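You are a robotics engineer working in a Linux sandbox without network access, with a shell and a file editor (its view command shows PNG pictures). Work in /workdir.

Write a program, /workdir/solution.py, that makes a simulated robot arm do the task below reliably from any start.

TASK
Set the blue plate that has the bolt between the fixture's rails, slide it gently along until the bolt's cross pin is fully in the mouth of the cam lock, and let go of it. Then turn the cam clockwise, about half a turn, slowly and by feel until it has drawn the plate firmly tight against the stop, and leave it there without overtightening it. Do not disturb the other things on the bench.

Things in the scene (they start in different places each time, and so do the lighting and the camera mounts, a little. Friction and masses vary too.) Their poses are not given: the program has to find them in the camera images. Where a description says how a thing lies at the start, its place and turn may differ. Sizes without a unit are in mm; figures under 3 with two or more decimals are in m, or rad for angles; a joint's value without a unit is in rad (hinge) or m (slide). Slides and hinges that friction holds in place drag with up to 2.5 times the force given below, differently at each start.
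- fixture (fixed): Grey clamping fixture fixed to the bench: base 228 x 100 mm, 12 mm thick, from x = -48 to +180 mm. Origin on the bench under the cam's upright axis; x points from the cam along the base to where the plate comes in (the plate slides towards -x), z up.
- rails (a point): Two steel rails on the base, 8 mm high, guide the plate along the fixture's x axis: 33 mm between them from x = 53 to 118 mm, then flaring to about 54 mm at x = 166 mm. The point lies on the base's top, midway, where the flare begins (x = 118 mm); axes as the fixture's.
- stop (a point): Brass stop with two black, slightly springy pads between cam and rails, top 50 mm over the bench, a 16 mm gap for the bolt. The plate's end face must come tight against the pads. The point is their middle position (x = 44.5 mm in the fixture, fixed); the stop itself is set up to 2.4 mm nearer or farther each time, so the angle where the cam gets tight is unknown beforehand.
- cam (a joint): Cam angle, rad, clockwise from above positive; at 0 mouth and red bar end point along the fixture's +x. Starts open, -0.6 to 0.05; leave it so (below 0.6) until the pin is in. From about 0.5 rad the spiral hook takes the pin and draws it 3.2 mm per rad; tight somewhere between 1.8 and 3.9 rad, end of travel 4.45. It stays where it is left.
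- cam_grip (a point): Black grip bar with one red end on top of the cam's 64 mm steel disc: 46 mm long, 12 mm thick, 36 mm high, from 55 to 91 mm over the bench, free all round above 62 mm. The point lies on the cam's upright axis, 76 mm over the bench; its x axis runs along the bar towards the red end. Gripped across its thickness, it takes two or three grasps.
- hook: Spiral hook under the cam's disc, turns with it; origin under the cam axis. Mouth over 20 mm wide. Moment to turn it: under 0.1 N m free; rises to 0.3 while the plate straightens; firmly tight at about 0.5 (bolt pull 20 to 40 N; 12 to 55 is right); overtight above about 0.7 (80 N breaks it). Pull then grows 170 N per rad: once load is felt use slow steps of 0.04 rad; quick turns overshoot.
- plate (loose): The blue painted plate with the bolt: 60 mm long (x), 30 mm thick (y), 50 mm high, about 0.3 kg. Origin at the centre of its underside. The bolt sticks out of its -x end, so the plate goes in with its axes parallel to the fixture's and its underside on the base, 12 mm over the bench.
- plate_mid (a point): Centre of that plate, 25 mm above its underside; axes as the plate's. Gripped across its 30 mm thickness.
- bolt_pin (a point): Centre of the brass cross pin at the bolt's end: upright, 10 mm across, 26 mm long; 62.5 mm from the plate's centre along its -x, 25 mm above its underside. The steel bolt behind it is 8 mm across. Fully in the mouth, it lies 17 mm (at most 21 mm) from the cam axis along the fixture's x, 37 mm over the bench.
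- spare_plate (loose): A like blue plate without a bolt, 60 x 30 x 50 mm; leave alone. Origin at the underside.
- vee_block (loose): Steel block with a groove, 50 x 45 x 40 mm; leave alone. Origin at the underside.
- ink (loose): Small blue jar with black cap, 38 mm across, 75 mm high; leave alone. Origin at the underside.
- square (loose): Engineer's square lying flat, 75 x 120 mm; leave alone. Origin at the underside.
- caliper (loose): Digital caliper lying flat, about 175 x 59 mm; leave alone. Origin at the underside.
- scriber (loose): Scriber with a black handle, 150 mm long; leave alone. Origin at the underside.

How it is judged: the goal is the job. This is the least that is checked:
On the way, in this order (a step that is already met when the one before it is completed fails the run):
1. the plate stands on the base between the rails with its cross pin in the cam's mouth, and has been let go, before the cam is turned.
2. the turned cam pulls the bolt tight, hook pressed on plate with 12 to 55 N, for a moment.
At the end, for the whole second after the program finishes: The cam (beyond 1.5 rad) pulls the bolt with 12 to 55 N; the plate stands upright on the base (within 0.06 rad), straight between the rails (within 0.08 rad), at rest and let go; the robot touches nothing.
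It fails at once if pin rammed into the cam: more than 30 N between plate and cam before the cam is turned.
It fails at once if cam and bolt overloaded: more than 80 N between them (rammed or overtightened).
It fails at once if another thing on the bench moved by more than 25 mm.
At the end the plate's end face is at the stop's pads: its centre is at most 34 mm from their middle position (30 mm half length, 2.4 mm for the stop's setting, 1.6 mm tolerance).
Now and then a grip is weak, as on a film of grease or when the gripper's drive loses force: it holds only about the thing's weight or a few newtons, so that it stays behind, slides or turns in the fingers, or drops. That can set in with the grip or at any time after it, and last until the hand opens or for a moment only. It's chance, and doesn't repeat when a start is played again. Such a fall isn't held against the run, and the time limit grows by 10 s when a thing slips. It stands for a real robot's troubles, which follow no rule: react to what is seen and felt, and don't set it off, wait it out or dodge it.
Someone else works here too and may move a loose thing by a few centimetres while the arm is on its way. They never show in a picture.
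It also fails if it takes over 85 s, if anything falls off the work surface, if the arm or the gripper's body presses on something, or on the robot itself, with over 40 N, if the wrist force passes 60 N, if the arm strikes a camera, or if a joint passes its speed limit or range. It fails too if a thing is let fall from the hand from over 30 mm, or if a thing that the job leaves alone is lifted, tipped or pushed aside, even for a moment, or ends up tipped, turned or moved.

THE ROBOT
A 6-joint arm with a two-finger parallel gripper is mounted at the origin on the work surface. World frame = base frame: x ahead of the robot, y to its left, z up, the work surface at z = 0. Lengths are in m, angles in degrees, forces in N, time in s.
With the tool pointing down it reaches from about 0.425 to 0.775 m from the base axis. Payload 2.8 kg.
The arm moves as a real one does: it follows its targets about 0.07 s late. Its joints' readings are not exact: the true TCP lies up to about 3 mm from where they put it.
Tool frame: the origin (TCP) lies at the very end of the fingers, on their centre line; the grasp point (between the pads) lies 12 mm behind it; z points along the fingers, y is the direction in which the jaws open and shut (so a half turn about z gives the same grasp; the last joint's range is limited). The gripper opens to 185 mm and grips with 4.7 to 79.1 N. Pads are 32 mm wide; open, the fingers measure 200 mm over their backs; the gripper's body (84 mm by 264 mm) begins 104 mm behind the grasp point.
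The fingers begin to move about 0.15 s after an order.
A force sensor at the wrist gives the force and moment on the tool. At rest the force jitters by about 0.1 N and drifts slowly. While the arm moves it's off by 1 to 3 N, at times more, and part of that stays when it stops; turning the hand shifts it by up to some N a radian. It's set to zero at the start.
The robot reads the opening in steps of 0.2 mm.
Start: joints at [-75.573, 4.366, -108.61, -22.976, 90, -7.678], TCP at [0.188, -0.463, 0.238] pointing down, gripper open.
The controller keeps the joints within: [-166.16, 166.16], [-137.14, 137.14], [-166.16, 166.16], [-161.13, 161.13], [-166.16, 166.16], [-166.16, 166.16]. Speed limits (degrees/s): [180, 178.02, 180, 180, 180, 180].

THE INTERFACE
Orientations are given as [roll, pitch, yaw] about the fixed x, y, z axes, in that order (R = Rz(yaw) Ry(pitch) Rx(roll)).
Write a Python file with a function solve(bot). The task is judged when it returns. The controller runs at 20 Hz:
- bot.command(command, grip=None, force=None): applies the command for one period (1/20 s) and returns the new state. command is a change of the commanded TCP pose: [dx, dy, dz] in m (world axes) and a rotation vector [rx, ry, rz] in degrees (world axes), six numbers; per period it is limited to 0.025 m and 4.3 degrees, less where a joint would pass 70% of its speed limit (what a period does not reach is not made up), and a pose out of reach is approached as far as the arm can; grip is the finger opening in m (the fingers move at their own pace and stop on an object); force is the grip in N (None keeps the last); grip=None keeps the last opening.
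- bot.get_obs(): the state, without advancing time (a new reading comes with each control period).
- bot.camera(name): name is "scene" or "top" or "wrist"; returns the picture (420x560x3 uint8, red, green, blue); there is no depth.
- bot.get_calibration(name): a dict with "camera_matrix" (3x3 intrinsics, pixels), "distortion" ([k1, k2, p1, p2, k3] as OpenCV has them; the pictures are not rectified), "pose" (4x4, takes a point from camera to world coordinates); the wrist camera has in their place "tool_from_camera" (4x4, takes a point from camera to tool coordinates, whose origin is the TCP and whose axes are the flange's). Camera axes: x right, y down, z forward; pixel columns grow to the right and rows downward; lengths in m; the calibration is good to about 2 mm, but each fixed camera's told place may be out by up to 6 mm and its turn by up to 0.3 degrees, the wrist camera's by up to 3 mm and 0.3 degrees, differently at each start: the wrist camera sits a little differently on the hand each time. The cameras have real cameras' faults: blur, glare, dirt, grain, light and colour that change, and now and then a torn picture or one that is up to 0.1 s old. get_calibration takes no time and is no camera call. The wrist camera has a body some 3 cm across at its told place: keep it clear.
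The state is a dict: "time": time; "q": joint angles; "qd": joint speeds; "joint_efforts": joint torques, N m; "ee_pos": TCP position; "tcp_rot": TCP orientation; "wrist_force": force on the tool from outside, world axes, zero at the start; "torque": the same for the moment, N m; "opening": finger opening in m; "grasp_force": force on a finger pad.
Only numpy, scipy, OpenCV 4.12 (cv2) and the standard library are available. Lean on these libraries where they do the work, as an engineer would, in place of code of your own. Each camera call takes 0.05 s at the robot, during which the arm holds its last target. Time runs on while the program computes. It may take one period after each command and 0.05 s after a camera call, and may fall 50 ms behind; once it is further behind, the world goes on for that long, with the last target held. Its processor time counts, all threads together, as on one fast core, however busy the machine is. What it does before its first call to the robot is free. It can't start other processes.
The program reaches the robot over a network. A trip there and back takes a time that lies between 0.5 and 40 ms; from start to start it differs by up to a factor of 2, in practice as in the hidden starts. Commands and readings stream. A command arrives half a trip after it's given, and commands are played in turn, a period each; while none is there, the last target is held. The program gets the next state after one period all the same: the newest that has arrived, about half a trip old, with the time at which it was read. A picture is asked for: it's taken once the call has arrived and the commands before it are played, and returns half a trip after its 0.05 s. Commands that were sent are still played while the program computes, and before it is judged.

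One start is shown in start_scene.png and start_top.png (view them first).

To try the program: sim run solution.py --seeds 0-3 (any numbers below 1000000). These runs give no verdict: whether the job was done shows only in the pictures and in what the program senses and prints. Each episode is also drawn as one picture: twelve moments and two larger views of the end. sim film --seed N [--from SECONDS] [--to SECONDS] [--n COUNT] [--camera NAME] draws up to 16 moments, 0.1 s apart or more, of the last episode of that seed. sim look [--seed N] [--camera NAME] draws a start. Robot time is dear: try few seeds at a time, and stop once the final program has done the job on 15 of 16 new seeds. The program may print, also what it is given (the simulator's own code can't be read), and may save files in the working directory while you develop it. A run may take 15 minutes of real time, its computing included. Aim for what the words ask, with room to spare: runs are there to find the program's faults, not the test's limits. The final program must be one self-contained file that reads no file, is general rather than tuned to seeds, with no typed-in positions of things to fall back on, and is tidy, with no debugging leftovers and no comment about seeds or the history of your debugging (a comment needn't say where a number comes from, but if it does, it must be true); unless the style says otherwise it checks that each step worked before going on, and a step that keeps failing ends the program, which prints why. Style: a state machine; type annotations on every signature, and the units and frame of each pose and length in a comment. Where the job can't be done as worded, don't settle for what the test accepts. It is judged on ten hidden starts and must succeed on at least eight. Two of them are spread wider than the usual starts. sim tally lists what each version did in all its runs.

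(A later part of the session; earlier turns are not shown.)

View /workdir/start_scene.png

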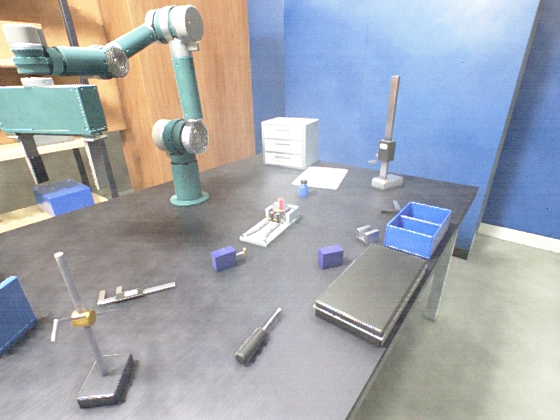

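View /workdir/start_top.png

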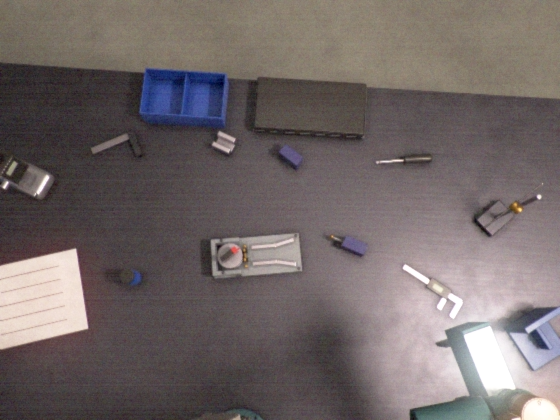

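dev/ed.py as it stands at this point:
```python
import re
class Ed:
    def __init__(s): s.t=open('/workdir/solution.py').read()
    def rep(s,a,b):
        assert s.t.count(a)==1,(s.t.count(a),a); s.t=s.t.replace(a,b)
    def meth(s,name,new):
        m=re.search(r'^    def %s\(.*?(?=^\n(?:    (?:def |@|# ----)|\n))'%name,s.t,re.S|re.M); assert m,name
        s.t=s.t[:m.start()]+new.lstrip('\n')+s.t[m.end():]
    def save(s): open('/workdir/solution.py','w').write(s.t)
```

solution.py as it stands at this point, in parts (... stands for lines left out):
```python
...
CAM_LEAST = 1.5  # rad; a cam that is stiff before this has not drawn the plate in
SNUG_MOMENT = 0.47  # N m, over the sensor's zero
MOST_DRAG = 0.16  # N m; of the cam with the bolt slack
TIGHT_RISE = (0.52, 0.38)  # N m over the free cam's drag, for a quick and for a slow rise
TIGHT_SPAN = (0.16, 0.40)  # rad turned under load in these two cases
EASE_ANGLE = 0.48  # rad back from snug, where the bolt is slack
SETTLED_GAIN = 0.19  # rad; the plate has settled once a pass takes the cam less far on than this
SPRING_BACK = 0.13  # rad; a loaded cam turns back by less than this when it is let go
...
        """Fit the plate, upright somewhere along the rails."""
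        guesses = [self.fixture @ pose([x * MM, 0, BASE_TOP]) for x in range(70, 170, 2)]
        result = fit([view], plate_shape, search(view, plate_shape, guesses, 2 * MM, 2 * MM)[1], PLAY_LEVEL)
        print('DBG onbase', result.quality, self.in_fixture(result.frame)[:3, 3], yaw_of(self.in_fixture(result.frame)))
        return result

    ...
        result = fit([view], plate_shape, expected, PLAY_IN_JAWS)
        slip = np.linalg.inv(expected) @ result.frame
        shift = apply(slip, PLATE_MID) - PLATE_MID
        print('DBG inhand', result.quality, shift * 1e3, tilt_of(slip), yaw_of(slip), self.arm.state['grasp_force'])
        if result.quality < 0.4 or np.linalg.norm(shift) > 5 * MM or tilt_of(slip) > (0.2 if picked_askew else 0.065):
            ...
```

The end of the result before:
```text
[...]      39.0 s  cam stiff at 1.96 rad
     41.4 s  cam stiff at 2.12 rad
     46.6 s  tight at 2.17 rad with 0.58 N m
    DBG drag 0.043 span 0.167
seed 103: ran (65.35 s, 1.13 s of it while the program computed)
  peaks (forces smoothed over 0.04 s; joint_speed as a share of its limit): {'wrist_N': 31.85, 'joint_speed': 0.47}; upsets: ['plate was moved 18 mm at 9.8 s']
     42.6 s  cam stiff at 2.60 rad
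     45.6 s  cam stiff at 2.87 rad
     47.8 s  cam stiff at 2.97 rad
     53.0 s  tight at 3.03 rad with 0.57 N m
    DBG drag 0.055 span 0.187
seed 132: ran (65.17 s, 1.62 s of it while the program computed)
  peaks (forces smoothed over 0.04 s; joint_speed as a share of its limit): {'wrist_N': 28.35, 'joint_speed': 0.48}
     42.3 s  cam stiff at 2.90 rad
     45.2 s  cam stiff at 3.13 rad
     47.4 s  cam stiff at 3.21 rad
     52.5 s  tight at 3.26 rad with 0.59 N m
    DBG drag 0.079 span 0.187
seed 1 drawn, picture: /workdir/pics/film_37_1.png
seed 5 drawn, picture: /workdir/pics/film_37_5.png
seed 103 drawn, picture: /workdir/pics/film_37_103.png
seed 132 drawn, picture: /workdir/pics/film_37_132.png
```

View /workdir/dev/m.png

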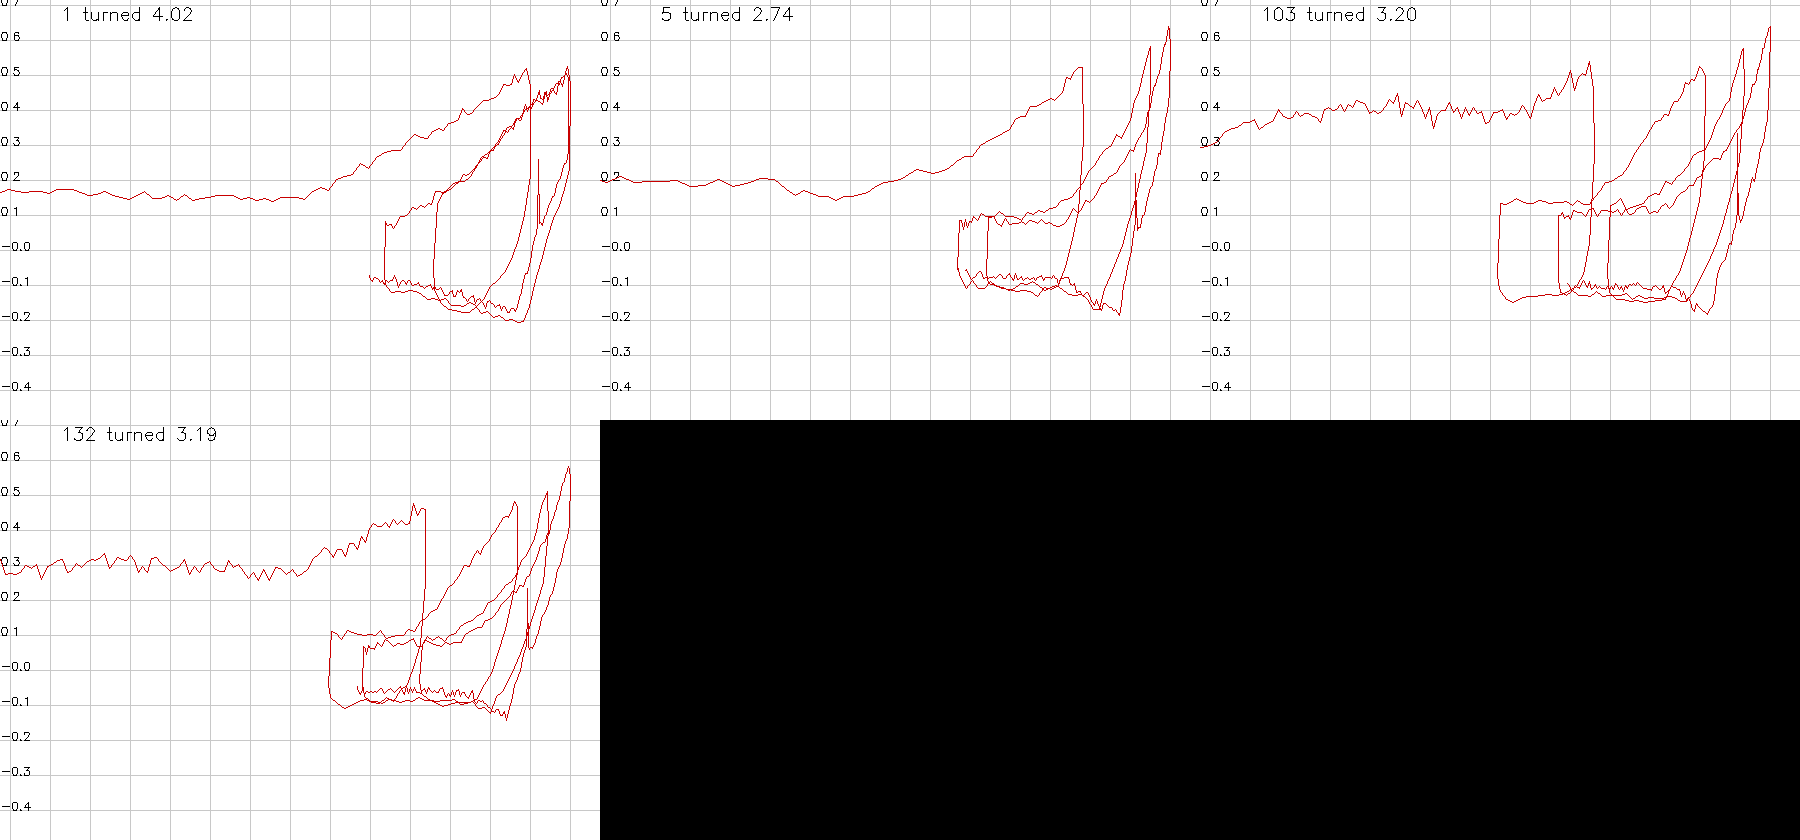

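```bash
cd /workdir/dev; cp ../solution.py dbg_version.py; python3 - <<'E'
from ed import *
e=Ed()
e.t=''.join(l for l in e.t.splitlines(True) if "print('DBG" not in l)
e.rep("EASE_ANGLE = 0.48","EASE_ANGLE = 0.56")
e.rep("(0.52, 0.38)","(0.53, 0.34)")
e.rep("TIGHT_SPAN = (0.16, 0.40)","TIGHT_SPAN = (0.18, 0.40)")
e.save()
E
sed -n '255,2000p' ../solution.py | head -c 29000; awk 'length>120' ../solution.py | wc -l
```

```bash
cd /workdir; sleep 1; sed -n '/# ---- the states/,$p' solution.py
```

```text
    return strength * sample(view.clear, pixels)


def search(view: View, shape: Shape, guesses: Iterable[Array], reach: float, step: float) -> tuple[float, Array]:
    """Score (0..1) and world pose of the best guess, each shifted by up to `reach` in `step`s (m)."""
    best = (-1.0, np.eye(4), np.zeros(2))
    ticks = step * np.arange(-round(reach / step), round(reach / step) + 1)
    grid = np.array(list(itertools.product(ticks, ticks)))
    for guess in guesses:
        edges, scale = shape(view.eye(guess)), view.scale(guess[:3, 3])
        middle, span, normal = edge_pixels(view, edges, guess)
        strength = edge_strength(view, edges, middle[:, None] + grid * scale, span, normal * max(1.0, 0.7 * step * scale))
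        scores = np.tanh(strength / 0.2).mean(axis=0)
        if scores.max() > best[0]:
            best = (float(scores.max()), guess, grid[scores.argmax()] * scale)
    score, guess, shift = best
    found = guess.copy()
    found[:3, 3] = view.locate(view.project(np.zeros(3), guess)[0] + shift, guess[2, 3])
    return score, found


def match_edges(view: View, shape: Shape, frame: Array, reach: float) -> tuple[Array, Array, Array, Array]:
    """Model points (m, the thing's frame), their edge pixels within `reach` px, normals, weights."""
    edges = shape(view.eye(frame))
    middle, span, normal = edge_pixels(view, edges, frame)
    offsets = np.linspace(-reach, reach, 41)
    strength = edge_strength(view, edges, middle[:, None] + offsets[:, None] * normal[:, None], span, normal)
    peaks = np.zeros_like(strength)
    peaks[:, 1:-1] = strength[:, 1:-1] * (strength[:, 1:-1] >= np.maximum(strength[:, :-2], strength[:, 2:]))
    pick = np.argmax(peaks * np.exp(-0.5 * (offsets / reach) ** 2), axis=1)
    weight = np.tanh((peaks[np.arange(len(pick)), pick] / 0.06) ** 2)
    seen = sample(view.clear, middle) > 0
    pixels = middle + offsets[pick, None] * normal
    return ((edges.start + edges.end) / 2)[seen], pixels[seen], normal[seen], weight[seen]


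@dataclass
class Fit:
    """A model fitted to pictures."""
    frame: Array  # pose of the thing; m, world frame
    mount: Array  # correction of the camera's pose; m, camera frame
    shares: list[float]  # for each picture, the share of the visible edges that were found

    @property
    def quality(self) -> float:
        """The share of edges found in the worst picture."""
        return min(self.shares)


def fit(views: Sequence[View], shape: Shape, guess: Array, play: Array, mount_play: Array = np.zeros(6),
        reaches: Sequence[float] = (5, 3, 2)) -> Fit:
    """Fit a model's edges to pictures, starting at `guess` (a pose in the world frame).

    `play` and `mount_play` are the expected errors (3 x m, 3 x rad, own frame) of the guess and
    of the camera's mount; zero holds a value fixed. `reaches` are the search widths (px) per round.
    """
    spread = np.concatenate([play, mount_play])
    basis = np.diag(spread)[:, spread > 0]

    def apparent(values: Array) -> list[Array]:
        thing, mount = (nudge(step) for step in np.split(basis @ values, 2))
        return [v.camera @ np.linalg.inv(v.camera @ mount) @ guess @ thing for v in views]

    def misses(values: Array) -> list[Array]:
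        return [np.sum((view.project(points, frame) - pixels) * normal, axis=1)
                for view, frame, (points, pixels, normal, _) in zip(views, apparent(values), matches)]

    def residuals(values: Array) -> Array:
        return np.concatenate([miss * match[3] for miss, match in zip(misses(values), matches)] + [0.25 * values] * 16)

    solution = np.zeros(basis.shape[1])
    for reach in reaches:
        matches = [match_edges(view, shape, frame, reach) for view, frame in zip(views, apparent(solution))]
        if min(len(match[0]) for match in matches) < 8:
            return Fit(guess, np.eye(4), [0.0])
        solution = optimize.least_squares(residuals, solution, loss="cauchy", f_scale=reach / 4, max_nfev=8).x
    shares = [float(np.mean((np.abs(miss) < 1.2) * match[3])) for miss, match in zip(misses(solution), matches)]
    thing, mount = (nudge(step) for step in np.split(basis @ solution, 2))
    return Fit(guess @ thing, mount, shares)


# Expected errors of a guess: x, y, z in m and turns about them in rad, in the thing's own frame.
PLAY_LEVEL = np.array([0.01, 0.01, 0, 0, 0, 0.1])
PLAY_ON_SIDE = np.array([0.01, 0, 0.01, 0, 0.1, 0])
PLAY_FREE = np.array([0.02, 0.02, 0.02, 0.3, 0.3, 0.3])
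PLAY_IN_JAWS = np.array([0.01, 0.001, 0, 0, 0.1, 0])
PLAY_BAR = np.array([0.001, 0.001, 0, 0, 0, 0.1])
PLAY_MOUNT = np.array([0.002, 0.002, 0.002, 0.003, 0.003, 0.003])


def fixture_guesses(view: View) -> Iterator[Array]:
    """Rough poses (m, world frame) of the fixture: around red spots, then around clusters of edges."""
    red_end = apply(pose([0, 0, 0], 0.3), RED_END)  # m, fixture frame, with the cam open
    for spot in view.spots(view.red, 12 * MM, BAR_TOP, 0.02)[:2]:
        guesses = (pose(spot, yaw) @ pose(-red_end) for yaw in np.radians(np.arange(0, 360, 4)))
        yield search(view, fixture_shape, guesses, 9 * MM, 3 * MM)[1]
    contrast = np.tanh(cv2.morphologyEx(view.grey, cv2.MORPH_GRADIENT, np.ones((3, 3))) / 0.4)
    for spot in view.spots(contrast, 0.1, RAIL_TOP, 0.02)[:2]:
        guesses = (pose(spot, yaw) @ pose([-35 * MM, 0, -RAIL_TOP]) for yaw in np.radians(np.arange(0, 360, 6)))
        yield search(view, fixture_shape, guesses, 35 * MM, 5 * MM)[1]


def find_fixture(views: Sequence[View], rejected: Sequence[Array]) -> tuple[float, Array]:
    """Score and rough pose (m, world frame) of the fixture, other than the `rejected` poses."""
    best = (0.0, np.eye(4))
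    for view in views:
        for guess in fixture_guesses(view):
            frame = fit([view], fixture_shape, guess, PLAY_LEVEL, reaches=(3, 2)).frame
            score = float(np.mean([search(v, fixture_shape, [frame], 20 * MM, 2 * MM)[0] for v in views]))
            score -= 0.2 * sum(apart(frame, other) < 0.03 and frame[:3, 0] @ other[:3, 0] > 0.95 for other in rejected)
            if score > best[0]:
                best = (score, frame)
            if score > 0.68:
                return best
    return best


def pin_evidence(view: View, plate: Array) -> float:
    """How brass-coloured the picture is where a plate at `plate` (world frame) has its pin."""
    pixel, scale = view.project(PIN + [0, 0, 8 * MM], plate)[0], view.scale(plate[:3, 3])
    if not sample(view.clear, pixel[None])[0]:
        return 0.0
    patch = cv2.getRectSubPix(view.brass, (int(40 * MM * scale) | 1,) * 2, tuple(pixel))
    core = cv2.getRectSubPix(view.brass, (int(14 * MM * scale) | 1,) * 2, tuple(pixel))
    return float(np.percentile(core, 85) - np.median(patch))


def paint_evidence(view: View, plate: Array) -> float:
    """How much bluer the picture is inside a plate at `plate` (world frame) than just around it."""
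    inside, near, far = (view.silhouette(PLATE_CORNERS, plate, margin) & (view.clear > 0) for margin in (0, 3, 7))
    if not inside.any() or not (far & ~near).any():
        return 0.0
    return float(np.percentile(view.blue[inside], 60) - np.percentile(view.blue[far & ~near], 60))


def find_clutter(view: View, fixture: Array, plate: Array) -> Array:
    """Places (m, world frame) of bright things other than the fixture and the plate (world poses)."""
    smooth = cv2.GaussianBlur(view.grey, (0, 0), 1.0)
    bright = cv2.morphologyEx(smooth, cv2.MORPH_TOPHAT, np.ones((11, 11))) > 0.2
    bright &= ~view.silhouette(FIXTURE_CORNERS, fixture, 4) & ~view.silhouette(np.vstack([PLATE_CORNERS, PIN]), plate, 6)
    rows, columns = np.nonzero(ndimage.binary_opening(bright, np.ones((2, 2)))[::2, ::2])
    return np.array([view.locate(2 * pixel, RAIL_TOP) for pixel in np.c_[columns, rows]]).reshape(-1, 3)


@dataclass
class Sighting:
    """Something blue that may be the plate."""
    frame: Array  # its pose as an upright plate; m, world frame
    quality: float  # how well a plate's edges fit it
    pin: float  # how clearly it has a brass pin
    shank: float  # how clearly a bolt joins that pin to it

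    @property
    def merit(self) -> float:
        """Highest for the plate with the bolt."""
        return self.quality ** 2 * (0.02 + float(np.clip(self.pin, 0, 0.25))) * (0.3 + self.shank)


def find_plates(view: View, floor: Callable[[Array], float]) -> list[Sighting]:
    """The blue things in a picture, likeliest first; `floor` gives the height under a place (m, world)."""
    found = []
    for spot in view.spots(view.blue, 40 * MM, 40 * MM, 0.02)[:12]:
        guesses = (pose([spot[0], spot[1], floor(spot)], yaw) for yaw in np.radians(np.arange(0, 180, 10)))
        result = fit([view], plate_shape, search(view, plate_shape, guesses, 18 * MM, 3 * MM)[1], PLAY_LEVEL)
        if paint_evidence(view, result.frame) < 0.05:
            continue
        ends = [Sighting(frame, result.quality, pin_evidence(view, frame), search(view, bolt_shape, [frame], 2 * MM, MM)[0])
                for frame in (result.frame, result.frame @ HALF_TURN)]
        found.append(max(ends, key=lambda end: end.pin))
    return sorted(found, key=lambda sighting: -sighting.merit)


def lies_on_side(views: Sequence[View], upright: Fit) -> bool:
    """Whether a plate lying on its side matches the pictures better than the fitted upright one."""
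    middle = apply(upright.frame, [0, 0, PLATE_SIZE[1] / 2])  # m, world frame
    guesses = (pose(middle, yaw_of(upright.frame) + turn, roll=np.pi / 2) @ pose(-PLATE_MID)
               for turn in np.radians(np.arange(0, 180, 10)))
    rough = search(views[-1], plate_shape, guesses, 18 * MM, 3 * MM)[1]
    return fit(views, plate_shape, rough, PLAY_ON_SIDE).quality > max(upright.quality + 0.1, 0.6)


# ---------------------------------------------------------------- the arm

PERIOD = 0.05  # s
TOOL_IN_HAND = pose([0, 0, 0], roll=np.pi)
WRIST_RANGE = np.radians(160)  # rad, the part of the last joint's range that is used
TURN_SPEED = 1.4  # rad/s
FAST = 0.35  # m/s


class Arm:
    """Moves the hand and reads its sensors."""

    def __init__(self, bot: Any) -> None:
        self.bot = bot
        self.state = bot.get_obs()
        self.readings: list[Array] = [np.zeros(6)]  # force (N) and moment (N m), world axes
        # Commanded hand pose: x, y, z (m, world frame), yaw (rad, not wrapped) and pitch (rad).
        self.target = np.array([*self.state["ee_pos"], yaw_of(self.hand), 0.0])
        self.wrist_camera = bot.get_calibration("wrist")
        self.camera_in_hand = TOOL_IN_HAND @ self.wrist_camera["tool_from_camera"]  # m, hand frame

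    @property
    def hand(self) -> Array:
        """The hand's measured pose; m, world frame."""
        roll, pitch, yaw = np.radians(self.state["tcp_rot"])
        return pose(self.state["ee_pos"], yaw, pitch, roll) @ TOOL_IN_HAND

    @property
    def opening(self) -> float:
        """The gap between the pads, m."""
        return float(self.state["opening"])

    @property
    def wrist_angle(self) -> float:
        """The last joint's angle, rad; it grows as the hand turns clockwise."""
        return float(np.radians(self.state["q"][5]))

    def load(self, periods: int = 1) -> Array:
        """Force (N) and moment (N m) on the hand in world axes, averaged over the last periods."""
        return np.mean(self.readings[-periods:], axis=0)

    def step(self, change: Sequence[float], grip: float | None = None, force: float | None = None) -> None:
        """Change the target (units and frame as `target`) during one control period."""
        before = Rotation.from_euler("ZY", self.target[3:])
        self.target = self.target + change
        turn = (Rotation.from_euler("ZY", self.target[3:]) * before.inv()).as_rotvec(degrees=True)
        self.state = self.bot.command(np.concatenate([change[:3], turn]), grip=grip, force=force)
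        self.readings.append(np.concatenate([self.state["wrist_force"], self.state["torque"]]))

    def wait(self, duration: float) -> None:
        """Hold still for `duration` s."""
        for _ in range(round(duration / PERIOD)):
            self.step(np.zeros(5))

    def tare(self) -> Array:
        """Let the arm come to rest and return the load that it then reads."""
        self.wait(0.4)
        return self.load(5)

    def order_jaws(self, opening: float, force: float | None = None) -> None:
        """Send the jaws towards an opening (m) with a grip force (N), without waiting."""
        self.step(np.zeros(5), opening, force)

    def jaws(self, opening: float, force: float | None = None) -> None:
        """Send the jaws towards an opening (m) with a grip force (N) and wait until they stop."""
        self.order_jaws(opening, force)
        self.wait(0.2)
        history: list[float] = []
        while len(history) < 4 or (np.ptp(history[-4:]) > 0.3 * MM and len(history) < 60):
            self.wait(PERIOD)
            history.append(self.opening)

    def wrist_angle_at(self, goal: Array) -> float:
        """About where the last joint (rad) is with the hand at `goal` (m, world frame)."""
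        swing = np.arctan2(goal[1, 3], goal[0, 3]) - np.arctan2(self.hand[1, 3], self.hand[0, 3])
        return wrap(self.wrist_angle + swing - yaw_of(goal) + yaw_of(self.hand))

    def glide(self, change: Array, speed: float, stop: Callable[[], bool] | None = None) -> bool:
        """Change the target smoothly at up to `speed` m/s; False if `stop` ended the move early."""
        distance, turn = np.linalg.norm(change[:3]), np.linalg.norm(change[3:])
        cruise = int(max(distance / speed, turn / TURN_SPEED) / PERIOD) + 1
        ramp = int(np.clip(5 + 25 * max(distance, 0.2 * turn) / (cruise * PERIOD), 5, 12))
        profile = np.convolve(np.ones(cruise), np.hanning(ramp)[1:-1])
        for share in profile / profile.sum():
            self.step(share * change)
            if stop is not None and stop():
                return False
        return True

    def move(self, goal: Array, speed: float = FAST, stop: Callable[[], bool] | None = None) -> bool:
        """Move the hand straight to `goal` (m, world frame), keeping the jaws' travel level."""
        wrist = np.clip(self.wrist_angle_at(goal), -WRIST_RANGE, WRIST_RANGE)
        swing = np.arctan2(goal[1, 3], goal[0, 3]) - np.arctan2(self.target[1], self.target[0])
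        turn = swing + self.wrist_angle_at(pose(self.target[:3], self.target[3])) - wrist
        tilt = -np.arcsin(goal[2, 0]) - self.target[4]
        return self.glide(np.array([*(goal[:3, 3] - self.target[:3]), turn, tilt]), speed, stop)

    def recoil(self) -> None:
        """After a move that ended early, pull the target back to where the hand is."""
        self.step([*np.clip(self.state["ee_pos"] - self.target[:3], -0.014, 0.014), 0, 0])

    def approach(self, goal: Array, speed: float) -> bool:
        """Move the empty hand to `goal` (m, world frame) at `speed` m/s; False if it met something."""
        zero = self.tare()
        if self.move(goal, speed, lambda: np.linalg.norm((self.load() - zero)[:3]) > 6.0):
            return True
        self.recoil()
        return False

    def rise(self, height: float, speed: float = 0.14) -> None:
        """Go straight up until the TCP is at least `height` m over the bench."""
        if height > self.target[2] + 0.5 * MM:
            self.glide(np.array([0, 0, height - self.target[2], 0, 0]), speed)

    def picture(self, name: str) -> Array:
        """The median of three pictures, which removes torn ones and some grain."""
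        a, b, c = (self.bot.camera(name) for _ in range(3))
        return np.maximum(np.minimum(a, b), np.minimum(np.maximum(a, b), c))

    def fixed_view(self, name: str) -> View:
        """What a fixed camera sees."""
        calibration = self.bot.get_calibration(name)
        return View(self.picture(name), calibration, np.asarray(calibration["pose"]))

    def look(self) -> View:
        """What the wrist camera sees once the free arm is at rest, with the gripper masked."""
        self.wait(0.3)
        if np.linalg.norm(self.state["ee_pos"] - self.target[:3]) > 4 * MM:  # stopped short at its reach
            self.target[:3] = self.state["ee_pos"]
        view = View(self.picture("wrist"), self.wrist_camera, self.hand @ self.camera_in_hand)
        view.clear[BODY_ROW:] = 0
        finger = corners([-16 * MM, self.opening / 2, 0], [16 * MM, self.opening / 2 + 8 * MM, 0.14])  # m, hand
        for side in (-1, 1):
            view.clear[view.silhouette(finger * [1, side, 1], self.hand, 3)] = 0
        return view

    def look_down(self, point: Array, yaw: float, height: float) -> View:
        """Look from straight above a point (m, world frame), the TCP `height` m over the bench."""
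        goal = pose([point[0], point[1], height], yaw) @ pose([*-self.camera_in_hand[:2, 3], 0])
        radius = np.hypot(*goal[:2, 3])
        goal[:2, 3] *= np.clip(radius, 0.40, 0.77) / radius
        self.move(goal)
        return self.look()


# ---------------------------------------------------------------- the job

LOOK_HEIGHT = 0.125  # m, TCP over the bench; clear of everything in the work area
LOOK_OPENING = 0.11  # m; keeps the fingers out of the picture's middle
SEARCH_HEIGHT = 0.26  # m, TCP over the bench
VEE_BLOCK_HEIGHT = 40 * MM  # the tallest loose thing that is not blue
JAR_HEIGHT = 75 * MM
CARRY_LOW = 26 * MM  # plate's underside over the bench: clears the rails, and a fall ends between the jaws
CARRY_CLEARANCE = 10 * MM  # between the carried plate and what may stand under its path
PLATE_GRASP = np.array([-3, 0, 14]) * MM  # TCP, plate frame; keeps the fingers over the rails
PLATE_OPENING = 47 * MM
PLATE_GRIP = 35.0  # N
JAM_FORCE = 12.0  # N; the plate is never pushed harder
ENTRY_X = 215 * MM  # plate's centre in front of the base, fixture frame
SET_DOWN_X = 152 * MM  # plate's centre in the rails' flare, fixture frame
PIN_HOME_X = 17 * MM  # pin fully in the mouth, fixture frame
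PIN_LIMIT_X = 19.5 * MM  # farthest place accepted as fully in, fixture frame

CAM_GRASP_HEIGHT = 67 * MM  # TCP over the bench
CAM_OPENING = 34 * MM
CAM_GRIP = 70.0  # N
CAM_FREE_UNTIL = 1.2  # rad; the cam cannot be tight before this
CAM_END = 4.35  # rad; just short of the end of travel
CAM_LEAST = 1.5  # rad; a cam that is stiff before this has not drawn the plate in
SNUG_MOMENT = 0.47  # N m, over the sensor's zero
MOST_DRAG = 0.16  # N m; of the cam with the bolt slack
TIGHT_RISE = (0.53, 0.34)  # N m over the free cam's drag, for a quick and for a slow rise
TIGHT_SPAN = (0.18, 0.40)  # rad turned under load in these two cases
EASE_ANGLE = 0.56  # rad back from snug, where the bolt is slack
SETTLED_GAIN = 0.19  # rad; the plate has settled once a pass takes the cam less far on than this
SPRING_BACK = 0.13  # rad; a loaded cam turns back by less than this when it is let go
CLAMPED_X = 78.5 * MM  # farthest place of the plate's centre at the stop, fixture frame

TIME_LIMIT = 85.0  # s
MAX_SETBACKS = 4  # per state


class State(Enum):
    """The steps of the job; each is carried out by the `Job` method of the same name."""
    SURVEY = auto()
    MEASURE_FIXTURE = auto()
    FIND_PLATE = auto()
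    GRASP_PLATE = auto()
    CARRY_PLATE = auto()
    SLIDE_PLATE = auto()
    CHECK_PIN = auto()
    GRASP_CAM = auto()
    DRAW_PLATE = auto()
    TIGHTEN_CAM = auto()
    CHECK_CLAMPED = auto()
    DONE = auto()


class Setback(Exception):
    """A step did not work; the job goes on at `resume`, or ends if that is None."""

    def __init__(self, reason: str, resume: State | None) -> None:
        super().__init__(reason)
        self.resume = resume


def give_way(force: Array, dead_band: float, gain: float) -> Array:
    """The shift (m per period, the force's axes) that relieves a force beyond `dead_band` N."""
    return np.clip(gain * (force - np.clip(force, -dead_band, dead_band)), -0.4 * MM, 0.4 * MM)


class Job:
    """The state machine, and what it knows about the scene."""

    def __init__(self, bot: Any) -> None:
        self.arm = Arm(bot)
        self.home = self.arm.hand  # out of the fixed cameras' way; m, world frame
        self.fixture = np.eye(4)  # m, world frame
        self.fixture_measured = False
        self.rejected: list[Array] = []  # poses at which the fixture was sought in vain; m, world frame
        self.plate = np.eye(4)  # m, world frame
        self.grasp = np.eye(4)  # the hand that holds the plate; m, plate frame
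        self.let_go_at: Array | None = None  # the plate when it was last let go; m, world frame
        self.leads: list[Array] = []  # poses at which the plate may be; m, world frame
        self.blue_things: list[Sighting] = []  # what the top camera saw besides the plate
        self.clutter = np.zeros((0, 3))  # places of the things that are not blue; m, world frame
        self.plate_views: list[View] = []  # wrist pictures of the plate where it now stands
        self.zero = np.zeros(6)  # load read without any contact; N and N m, world axes
        self.cam_angle = 0.0  # rad, clockwise from the fixture's x axis
        self.snug_angle: float | None = None  # rad, where the cam last became stiff

    def run(self) -> None:
        """Go through the states until the job is done or a step keeps failing."""
        state, setbacks = State.SURVEY, dict.fromkeys(State, 0)
        while state is not State.DONE:
            try:
                state = getattr(self, state.name.lower())()
            except Setback as setback:
                setbacks[state] += 1
                self.report(f"{state.name}: {setback}")
                if setback.resume is None or setbacks[state] >= MAX_SETBACKS:
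                    self.report("giving up")
                    self.withdraw()
                    return
                state = setback.resume
        self.report("done")

    def withdraw(self) -> None:
        """Let go of the cam, if it is held, and lift the hand clear."""
        self.arm.jaws(max(self.arm.opening, CAM_OPENING))
        self.arm.rise(LOOK_HEIGHT)

    def report(self, message: str) -> None:
        """Print a message with the time."""
        print(f"{self.arm.state['time']:5.1f} s  {message}")

    # ---- what is where

    def in_fixture(self, frame: Array) -> Array:
        """A pose (m, world frame) expressed in the fixture frame."""
        return np.linalg.inv(self.fixture) @ frame

    def floor(self, point: Array) -> float:
        """Height (m) of the bench or the fixture's base under a point (m, world frame)."""
        x, y, _ = apply(np.linalg.inv(self.fixture), point)
        return BASE_TOP if BASE_X[0] < x < BASE_X[1] and abs(y) < BASE_HALF_WIDTH else 0.0

    def between_rails(self, plate: Array) -> bool:
        """Whether a plate (pose in the world frame) stands on the base, ready to be slid."""
        local = self.in_fixture(plate)
        return bool(local[0, 3] < 170 * MM and abs(local[1, 3]) < 5 * MM and abs(local[2, 3] - BASE_TOP) < 4 * MM
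                    and abs(yaw_of(local)) < 0.12 and tilt_of(local) < 0.06)

    def pin_x(self, plate: Array) -> float:
        """The x (m, fixture frame) of the pin of a plate (pose in the world frame)."""
        return float(apply(self.in_fixture(plate), PIN)[0])

    def carry_height(self, start: Array, end: Array) -> float:
        """Least safe height (m over the bench) of the plate's underside between two poses (m, world frame)."""
        middle = [-19 * MM, 0, 0]  # of plate and bolt together; m, plate frame
        path = spatial.KDTree(np.linspace(apply(start, middle), apply(end, middle), 30)[:, :2])
        heights = [PLATE_SIZE[2] if thing.quality > 0.55 else JAR_HEIGHT
                   for thing in self.blue_things if path.query(thing.frame[:2, 3])[0] < 0.11]
        if not any(thing.quality > 0.55 for thing in self.blue_things):  # the spare plate could be anywhere
            heights.append(PLATE_SIZE[2])
        if (path.query(self.clutter[:, :2])[0] < 0.075).any():
            heights.append(VEE_BLOCK_HEIGHT)
        if path.query(self.fixture[:2, 3])[0] < 0.12 and self.floor(start[:3, 3]) == 0:
            heights.append(BAR_TOP)
        return max([CARRY_LOW] + [height + CARRY_CLEARANCE for height in heights])

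    def facing(self, *frames: Array) -> Array:
        """No turn or a half turn: the one that lets the wrist line up with all these world poses."""
        def strain(turn: Array) -> float:
            return max(abs(self.arm.wrist_angle_at(frame @ turn)) for frame in frames)
        return np.eye(4) if strain(np.eye(4)) < max(WRIST_RANGE - 0.1, strain(HALF_TURN)) else HALF_TURN

    def identify(self, sightings: Sequence[Sighting]) -> Array | None:
        """The bolted plate's pose (m, world frame): known by its pin, or by standing where it was let go."""
        if sightings and sightings[0].pin > PIN_SEEN:
            return sightings[0].frame
        for sighting in sightings:
            if self.let_go_at is not None and apart(sighting.frame, self.let_go_at) < 25 * MM:
                return max((sighting.frame, sighting.frame @ HALF_TURN), key=lambda f: f[:3, 0] @ self.let_go_at[:3, 0])
        return None

    def measure_cam(self, views: Sequence[View], low: float, high: float) -> float | None:
        """The cam's angle (rad), sought between two angles; None if the bar cannot be made out."""
        guesses = [self.fixture @ pose([0, 0, 0], -angle) for angle in np.arange(low, high, 0.04)]
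        rough = max(guesses, key=lambda guess: sum(search(v, bar_shape, [guess], 0, MM)[0] for v in views))
        result = fit(views, bar_shape, rough, PLAY_BAR, reaches=(3, 2))
        middle = (low + high) / 2
        return middle + wrap(-yaw_of(self.in_fixture(result.frame)) - middle) if result.quality > 0.4 else None

    def measure_plate(self, views: Sequence[View], guess: Array) -> Fit:
        """Fit the plate near an upright guess (world frame); tilted only if that fits clearly better."""
        level = fit(views, plate_shape, guess, PLAY_LEVEL)
        if level.quality > 0.85:
            return level
        free = fit(views, plate_shape, level.frame, PLAY_FREE, reaches=(8, 6, 4, 3, 2))
        moved = tilt_of(free.frame) > 0.08 or abs(free.frame[2, 3] - guess[2, 3]) > 5 * MM
        return free if moved and free.quality > level.quality + 0.15 else level

    def plate_on_base(self, view: View) -> Fit:
        """Fit the plate, upright somewhere along the rails."""
        guesses = [self.fixture @ pose([x * MM, 0, BASE_TOP]) for x in range(70, 170, 2)]
        result = fit([view], plate_shape, search(view, plate_shape, guesses, 2 * MM, 2 * MM)[1], PLAY_LEVEL)
        return result

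    def plate_in_hand(self, picked_askew: bool = False) -> bool:
        """Whether the plate is firmly held, and the wrist camera sees it as it was grasped.

        The tilt of a plate that was picked up askew is known only roughly, and is corrected here.
        """
        if self.arm.state["grasp_force"] < PLATE_GRIP / 2 or abs(self.arm.opening - PLATE_SIZE[1]) > 3 * MM:
            return False
        view = self.arm.look()
        expected = self.arm.hand @ np.linalg.inv(self.grasp)
        result = fit([view], plate_shape, expected, PLAY_IN_JAWS)
        slip = np.linalg.inv(expected) @ result.frame
        shift = apply(slip, PLATE_MID) - PLATE_MID
        if result.quality < 0.4 or np.linalg.norm(shift) > 5 * MM or tilt_of(slip) > (0.2 if picked_askew else 0.065):
            return False
        if picked_askew:
            self.grasp = np.linalg.inv(slip) @ self.grasp
        return True

    # ---- handling the plate

    def touch_down(self, floor: float, speed: float) -> bool:
        """Lower the held plate at `speed` m/s until it rests on a floor about `floor` m over the bench."""
        arm = self.arm
        self.zero = arm.tare()
        while arm.target[2] > floor + PLATE_GRASP[2] - 6 * MM:
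            arm.step([0, 0, -speed * PERIOD, 0, 0])
            if (arm.load() - self.zero)[2] > 1.8:
                arm.step([0, 0, 3 * speed * PERIOD, 0, 0])  # takes back the target's lead over the arm
                return True
        return False

    def relax(self) -> None:
        """Yield to the forces on the hand, so that nothing springs when the jaws open."""
        for _ in range(10):
            self.arm.step([*give_way((self.arm.load() - self.zero)[:3], 2.0, 0.015 * MM), 0, 0])

    def let_go(self) -> None:
        """Open the jaws and draw the hand up off the plate."""
        self.let_go_at = self.arm.hand @ np.linalg.inv(self.grasp)
        self.leads = [self.let_go_at]
        self.arm.jaws(PLATE_OPENING)
        self.arm.rise(LOOK_HEIGHT)

    def carry_disturbed(self) -> bool:
        """Whether the grip has gone weak, the plate's weight has left the hand, or it has met something."""
        weak = self.arm.state["grasp_force"] < PLATE_GRIP / 2
        lighter = (self.arm.load(3) - self.zero)[2] > 0.7 * PLATE_WEIGHT
        ret4
```

```text
    # ---- the states

    def survey(self) -> State:
        """Find the fixture and the blue things roughly, with the fixed cameras."""
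        if np.linalg.norm(self.arm.target[:3] - self.home[:3, 3]) > 0.01:
            self.arm.rise(self.home[2, 3])
            self.arm.move(self.home)
        views = [self.arm.fixed_view("top"), self.arm.fixed_view("scene")]
        if not self.fixture_measured:
            score, self.fixture = find_fixture(views, self.rejected)
            if score < 0.2:
                raise Setback("the fixture is not to be seen", State.SURVEY)
        sightings = find_plates(views[0], self.floor)
        sure = bool(sightings) and sightings[0].merit > 0.05 and sightings[0].pin > 1.5 * PIN_SEEN
        self.blue_things = [sighting for sighting in sightings[int(sure):] if sighting.quality > 0.3]
        if not sure:
            sightings = sightings[:2] + find_plates(views[1], self.floor)[:1]
        if not sightings:
            raise Setback("no blue plate is to be seen", State.SURVEY)
        self.leads = [sighting.frame for sighting in sightings[:3] if sighting.merit > 0.4 * sightings[0].merit]
        seen_fixture = search(views[0], fixture_shape, [self.fixture], 20 * MM, 2 * MM)[1]
        self.clutter = find_clutter(views[0], seen_fixture, sightings[0].frame)
        return State.FIND_PLATE if self.fixture_measured else State.MEASURE_FIXTURE

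    def measure_fixture(self) -> State:
        """Look at the fixture from opposite sides, which fixes its pose and the camera's mount."""
        arm = self.arm
        arm.order_jaws(0.185)
        yaw = yaw_of(self.fixture @ self.facing(self.fixture))
        views = []
        for heading in (yaw + np.pi, yaw + np.pi / 2, yaw):
            above = (55 + 25 * np.cos(heading - yaw_of(self.fixture))) * MM  # x, fixture frame
            views.append(arm.look_down(apply(self.fixture, [above, 0, 0]), heading, LOOK_HEIGHT + 0.01))
        guesses = [self.fixture @ pose([0, 0, 0], turn) for turn in np.radians(np.arange(-6, 7, 2))]
        rough = max((search(view, fixture_shape, guesses, 24 * MM, 3 * MM) for view in views), key=lambda r: r[0])[1]
        result = fit(views, fixture_shape, rough, PLAY_LEVEL, PLAY_MOUNT, (8, 6, 4, 3, 2, 2))
        if np.mean(result.shares) < 0.45:
            self.rejected.append(self.fixture)
            raise Setback("the fixture's edges do not match", State.SURVEY)
        self.fixture, self.fixture_measured = result.frame, True
        arm.camera_in_hand = arm.camera_in_hand @ result.mount
        for view in views:
            view.camera = view.camera @ result.mount
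        angle = self.measure_cam(views, -0.9, 0.5)
        if angle is None:
            raise Setback("the cam is not seen to be open", State.MEASURE_FIXTURE)
        self.cam_angle = angle
        self.report(f"fixture measured, cam open at {angle:.2f} rad")
        return State.FIND_PLATE

    def find_plate(self) -> State:
        """Follow the leads with the wrist camera until it sees the plate with the bolt."""
        arm = self.arm
        arm.order_jaws(max(arm.opening, LOOK_OPENING))
        entry = self.fixture @ pose([ENTRY_X, 0, 0])  # m, world frame
        stations = [(self.leads[0], LOOK_HEIGHT)] + [(lead, SEARCH_HEIGHT) for lead in [*self.leads, entry]]
        for lead, height in stations:
            view = arm.look_down(lead[:3, 3], yaw_of(lead @ self.facing(lead, entry)), height)
            sightings = [sighting for sighting in find_plates(view, self.floor) if sighting.quality > 0.4]
            plate = self.identify(sightings)
            if plate is not None:
                self.plate, self.plate_views, self.leads = plate, [view], [plate]
                self.blue_things += [other for other in sightings
                                     if other.quality > 0.6 and apart(other.frame, plate) > PLATE_SIZE[1]]
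                return State.GRASP_PLATE
        raise Setback("no plate with a bolt is to be seen", State.SURVEY)

    def grasp_plate(self) -> State:
        """Measure the plate from a second side, go down around it and grip it."""
        arm = self.arm
        self.grasp = pose(PLATE_GRASP) @ self.facing(self.plate, self.fixture @ pose([SET_DOWN_X, 0, 0]))
        hover = self.grasp @ pose([0, 0, 46 * MM])  # m, plate frame
        arm.order_jaws(LOOK_OPENING)
        arm.move(self.plate @ hover)
        self.plate_views.append(arm.look())
        result = self.measure_plate(self.plate_views, self.plate)
        if tilt_of(result.frame) > 0.7 or (result.quality < 0.75 and lies_on_side(self.plate_views, result)):
            raise Setback("the plate has fallen over, and this program cannot stand it up", None)
        if result.quality < 0.4:
            arm.rise(LOOK_HEIGHT)
            raise Setback("the plate is not where it was seen", State.FIND_PLATE)
        self.plate = result.frame
        lean = float(np.arcsin(self.plate[2, 1]))  # rad sideways; the closing jaws take it out
        righted = self.plate @ pose(PLATE_MID, roll=-lean) @ pose(-PLATE_MID)
        arm.order_jaws(PLATE_OPENING + PLATE_SIZE[2] * abs(lean))
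        arm.move(righted @ hover)
        if not arm.approach(righted @ self.grasp, 0.035):
            arm.rise(LOOK_HEIGHT)
            raise Setback("the fingers met something on the way down", State.FIND_PLATE)
        self.zero = arm.tare() - [0, 0, PLATE_WEIGHT, 0, 0, 0]
        arm.jaws(0.0, PLATE_GRIP)
        if abs(arm.opening - PLATE_SIZE[1]) > 3 * MM:
            self.let_go()
            raise Setback("the plate is not properly in the jaws", State.FIND_PLATE)
        self.report("plate gripped")
        pin_at_stop = self.floor(self.plate[:3, 3]) > 0 and self.pin_x(self.plate) < 50 * MM
        return State.SLIDE_PLATE if pin_at_stop or self.between_rails(self.plate) else State.CARRY_PLATE

    def carry_plate(self) -> State:
        """Lift the plate, bring it in along the fixture's axis and set it down between the rails."""
        arm = self.arm
        x, y, _ = self.in_fixture(self.plate)[:3, 3]
        lined_up = abs(y) < 15 * MM and x > 110 * MM
        entry_taken = any(np.linalg.norm(self.in_fixture(thing.frame)[:2, 3] - [ENTRY_X, 0]) < 0.07
                          for thing in self.blue_things)
        stations = [SET_DOWN_X] if lined_up or entry_taken else [ENTRY_X, SET_DOWN_X]
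        height = self.carry_height(self.plate, self.fixture @ pose([stations[0], 0, 0]))
        arm.rise(height + PLATE_GRASP[2], 0.1)
        if not self.plate_in_hand(picked_askew=tilt_of(self.plate) > 0.06):
            raise self.put_down("the plate slipped as it was lifted")
        for x, z, speed in [(x, height, 0.12) for x in stations] + [(SET_DOWN_X, BASE_TOP + 3 * MM, 0.03)]:
            self.zero = arm.load(4)
            goal = self.fixture @ pose([x, 0, z]) @ self.grasp
            if not arm.move(goal, speed, self.carry_disturbed):
                arm.recoil()
                if not self.plate_in_hand():
                    raise self.put_down("the plate slipped on the way")
                self.zero = arm.load(4)
                if not arm.move(goal, speed / 2, self.carry_disturbed):
                    arm.recoil()
                    raise self.put_down("the plate met something on the way")
        if not self.plate_in_hand():
            raise self.put_down("the plate has shifted in the jaws")
        if not self.touch_down(BASE_TOP, 0.004):
            raise self.put_down("the base was not felt under the plate")
        self.report("plate set down between the rails")
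        return State.SLIDE_PLATE

    def slide_plate(self) -> State:
        """Slide the plate lightly along the base until its pin is felt at the back of the mouth; let go."""
        arm, axes = self.arm, self.fixture[:3, :3]
        held = np.linalg.inv(self.grasp)  # the plate; m, hand frame
        level, speed = arm.hand[2, 3], 0.0
        for _ in range(round(10 / PERIOD)):
            to_go = self.pin_x(arm.hand @ held) - PIN_HOME_X
            push, side, support = (arm.load() - self.zero)[:3] @ axes  # N, fixture frame
            home = to_go < 3 * MM and push > 3.0 + 0.6 * max(support, 0.0)
            if home or push > JAM_FORCE or to_go < -3 * MM:
                break
            aim = self.in_fixture(pose(arm.target[:3], *arm.target[3:]) @ held)
            speed = min(speed + 0.004, np.clip(2.5 * (to_go - 2 * MM), 0.004, 0.035))
            sideways = give_way(side, 2.0, 0.02 * MM) - 0.04 * aim[1, 3]
            upward = give_way(support - PLATE_WEIGHT / 2, 0.0, 0.012 * MM) - 0.1 * max(arm.hand[2, 3] - level - 0.2 * MM, 0)
            arm.step([*(axes @ [-speed * PERIOD, sideways, upward]), -0.08 * yaw_of(aim), 0])
        arm.step([*(axes[:, 0] * 3 * speed * PERIOD), 0, 0])  # takes back the target's lead over the arm
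        self.relax()
        self.let_go()
        return State.CHECK_PIN

    def check_pin(self) -> State:
        """See that the free plate stands between the rails with its pin fully in the mouth."""
        self.arm.order_jaws(LOOK_OPENING)
        view = self.arm.look_down(apply(self.fixture, [65 * MM, 0, 0]), self.arm.target[3], LOOK_HEIGHT)
        result = self.plate_on_base(view)
        if result.quality < 0.4 or not self.between_rails(result.frame):
            raise Setback("the plate is not seen between the rails", State.FIND_PLATE)
        self.plate, pin_x = result.frame, self.pin_x(result.frame)
        if pin_x > PIN_LIMIT_X:
            self.leads = [self.plate]
            raise Setback(f"the pin is still {pin_x / MM:.1f} mm from the cam's axis", State.FIND_PLATE)
        angle = self.measure_cam([view], -0.9, 0.7)
        self.cam_angle = self.cam_angle if angle is None else angle
        self.report(f"plate let go with its pin {pin_x / MM:.1f} mm from the cam's axis")
        return State.GRASP_CAM

    def grasp_cam(self) -> State:
        """Grip the cam's bar; from above, with as much clockwise travel left in the wrist as possible."""
        arm = self.arm
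        if arm.target[2] > BAR_TOP:
            bar = self.fixture @ pose([0, 0, CAM_GRASP_HEIGHT], -self.cam_angle)
            lowest = -WRIST_RANGE + (EASE_ANGLE if self.cam_angle > CAM_FREE_UNTIL else 0.0)
            goal = min((g for g in (bar, bar @ HALF_TURN) if arm.wrist_angle_at(g) > lowest), key=arm.wrist_angle_at)
            arm.order_jaws(CAM_OPENING)
            arm.move(pose([0, 0, BAR_TOP + 12 * MM - CAM_GRASP_HEIGHT]) @ goal)
            if not arm.approach(goal, 0.035):
                arm.rise(LOOK_HEIGHT)
                raise Setback("the fingers met something on the way down", State.GRASP_CAM)
        self.zero = arm.tare()
        arm.jaws(0.0, 10.0)
        for force in np.linspace(10.0, CAM_GRIP, 10):
            arm.step([*self.follow_axis(), 0, 0], 0.0, force)
        arm.wait(0.2)
        self.check_cam_grip()
        self.report("cam gripped")
        return State.DRAW_PLATE if self.snug_angle is None else State.TIGHTEN_CAM

    def draw_plate(self) -> State:
        """Turn the cam clockwise, more slowly as the load grows, until the plate is snug at the stop.

        The hook drags the plate in askew, and a plate wedged like that loses its pull when the cam
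        is let go. Easing the cam lets it straighten, so that is repeated until it gains little.
        """
        last_stiff, slowest = -np.inf, 0.2  # rad, rad/s
        while True:
            while self.moment() < SNUG_MOMENT:
                fastest = 0.7 if self.cam_angle < CAM_FREE_UNTIL else 2 * slowest
                self.turn(float(np.interp(self.moment(), (0.22, 0.34), (fastest, slowest))))
            self.report(f"cam stiff at {self.cam_angle:.2f} rad")
            if self.cam_angle - last_stiff < SETTLED_GAIN:
                break
            last_stiff, slowest = self.cam_angle, 0.14
            while self.cam_angle > last_stiff - 2 * SPRING_BACK:
                self.turn(-0.35)
        if self.cam_angle < CAM_LEAST:
            raise Setback("the cam is stiff before it can have drawn the plate in", State.DRAW_PLATE)
        self.snug_angle = self.cam_angle
        return State.TIGHTEN_CAM

    def tighten_cam(self) -> State:
        """Feel the cam's own drag with the bolt slack, then turn it firmly tight and let go of it.

        A slow rise of the moment means little friction at the hook, so less moment gives the same pull.
        """
        while self.cam_angle > self.snug_angle - EASE_ANGLE:
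            self.turn(-0.3)
        backward = self.moment(5)  # N m
        for _ in range(9):
            self.turn(0.1)
        drag = min(self.moment(5), backward + 2 * MOST_DRAG)  # N m, the sensor's drift included
        onset, rise = self.cam_angle, 0.0
        while rise < np.interp(self.cam_angle - onset, TIGHT_SPAN, TIGHT_RISE):
            self.turn(float(np.interp(rise, (0.08, 0.35), (0.2, 0.07))))
            rise = self.moment() - drag
            if rise < 0.08:
                onset = self.cam_angle
        self.report(f"tight at {self.cam_angle:.2f} rad with {self.moment():.2f} N m")
        gained, self.snug_angle = self.cam_angle - self.snug_angle, self.cam_angle
        if gained > SETTLED_GAIN and self.arm.state["time"] < TIME_LIMIT - 15:
            raise Setback("the plate had not settled yet", State.TIGHTEN_CAM)
        while self.moment() > drag + 0.03 and self.cam_angle > self.snug_angle - SPRING_BACK:
            self.turn(-0.1, watch=False)
        self.arm.jaws(CAM_OPENING)
        self.arm.rise(LOOK_HEIGHT)
        return State.CHECK_CLAMPED

    def check_clamped(self) -> State:
        """See that the cam stayed turned and that the plate stands straight against the stop."""
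        self.arm.order_jaws(LOOK_OPENING)
        view = self.arm.look_down(apply(self.fixture, [55 * MM, 0, 0]), self.arm.target[3], LOOK_HEIGHT)
        result = self.plate_on_base(view)
        angle = self.measure_cam([view], self.cam_angle - 0.8, self.cam_angle + 0.3)
        if result.quality < 0.4 or angle is None:
            raise Setback("the clamped plate and the cam cannot be made out", State.CHECK_CLAMPED)
        if not self.between_rails(result.frame) or self.in_fixture(result.frame)[0, 3] > CLAMPED_X:
            raise Setback("the plate is not seen straight against the stop", State.CHECK_CLAMPED)
        if angle < self.cam_angle - SPRING_BACK:
            self.cam_angle = angle
            raise Setback("the cam has turned back", State.GRASP_CAM)
        self.report(f"plate clamped, cam left at {angle:.2f} rad")
        return State.DONE


def solve(bot: Any) -> None:
    """Do the job with the robot `bot`."""
    cv2.setNumThreads(1)
    Job(bot).run()
```

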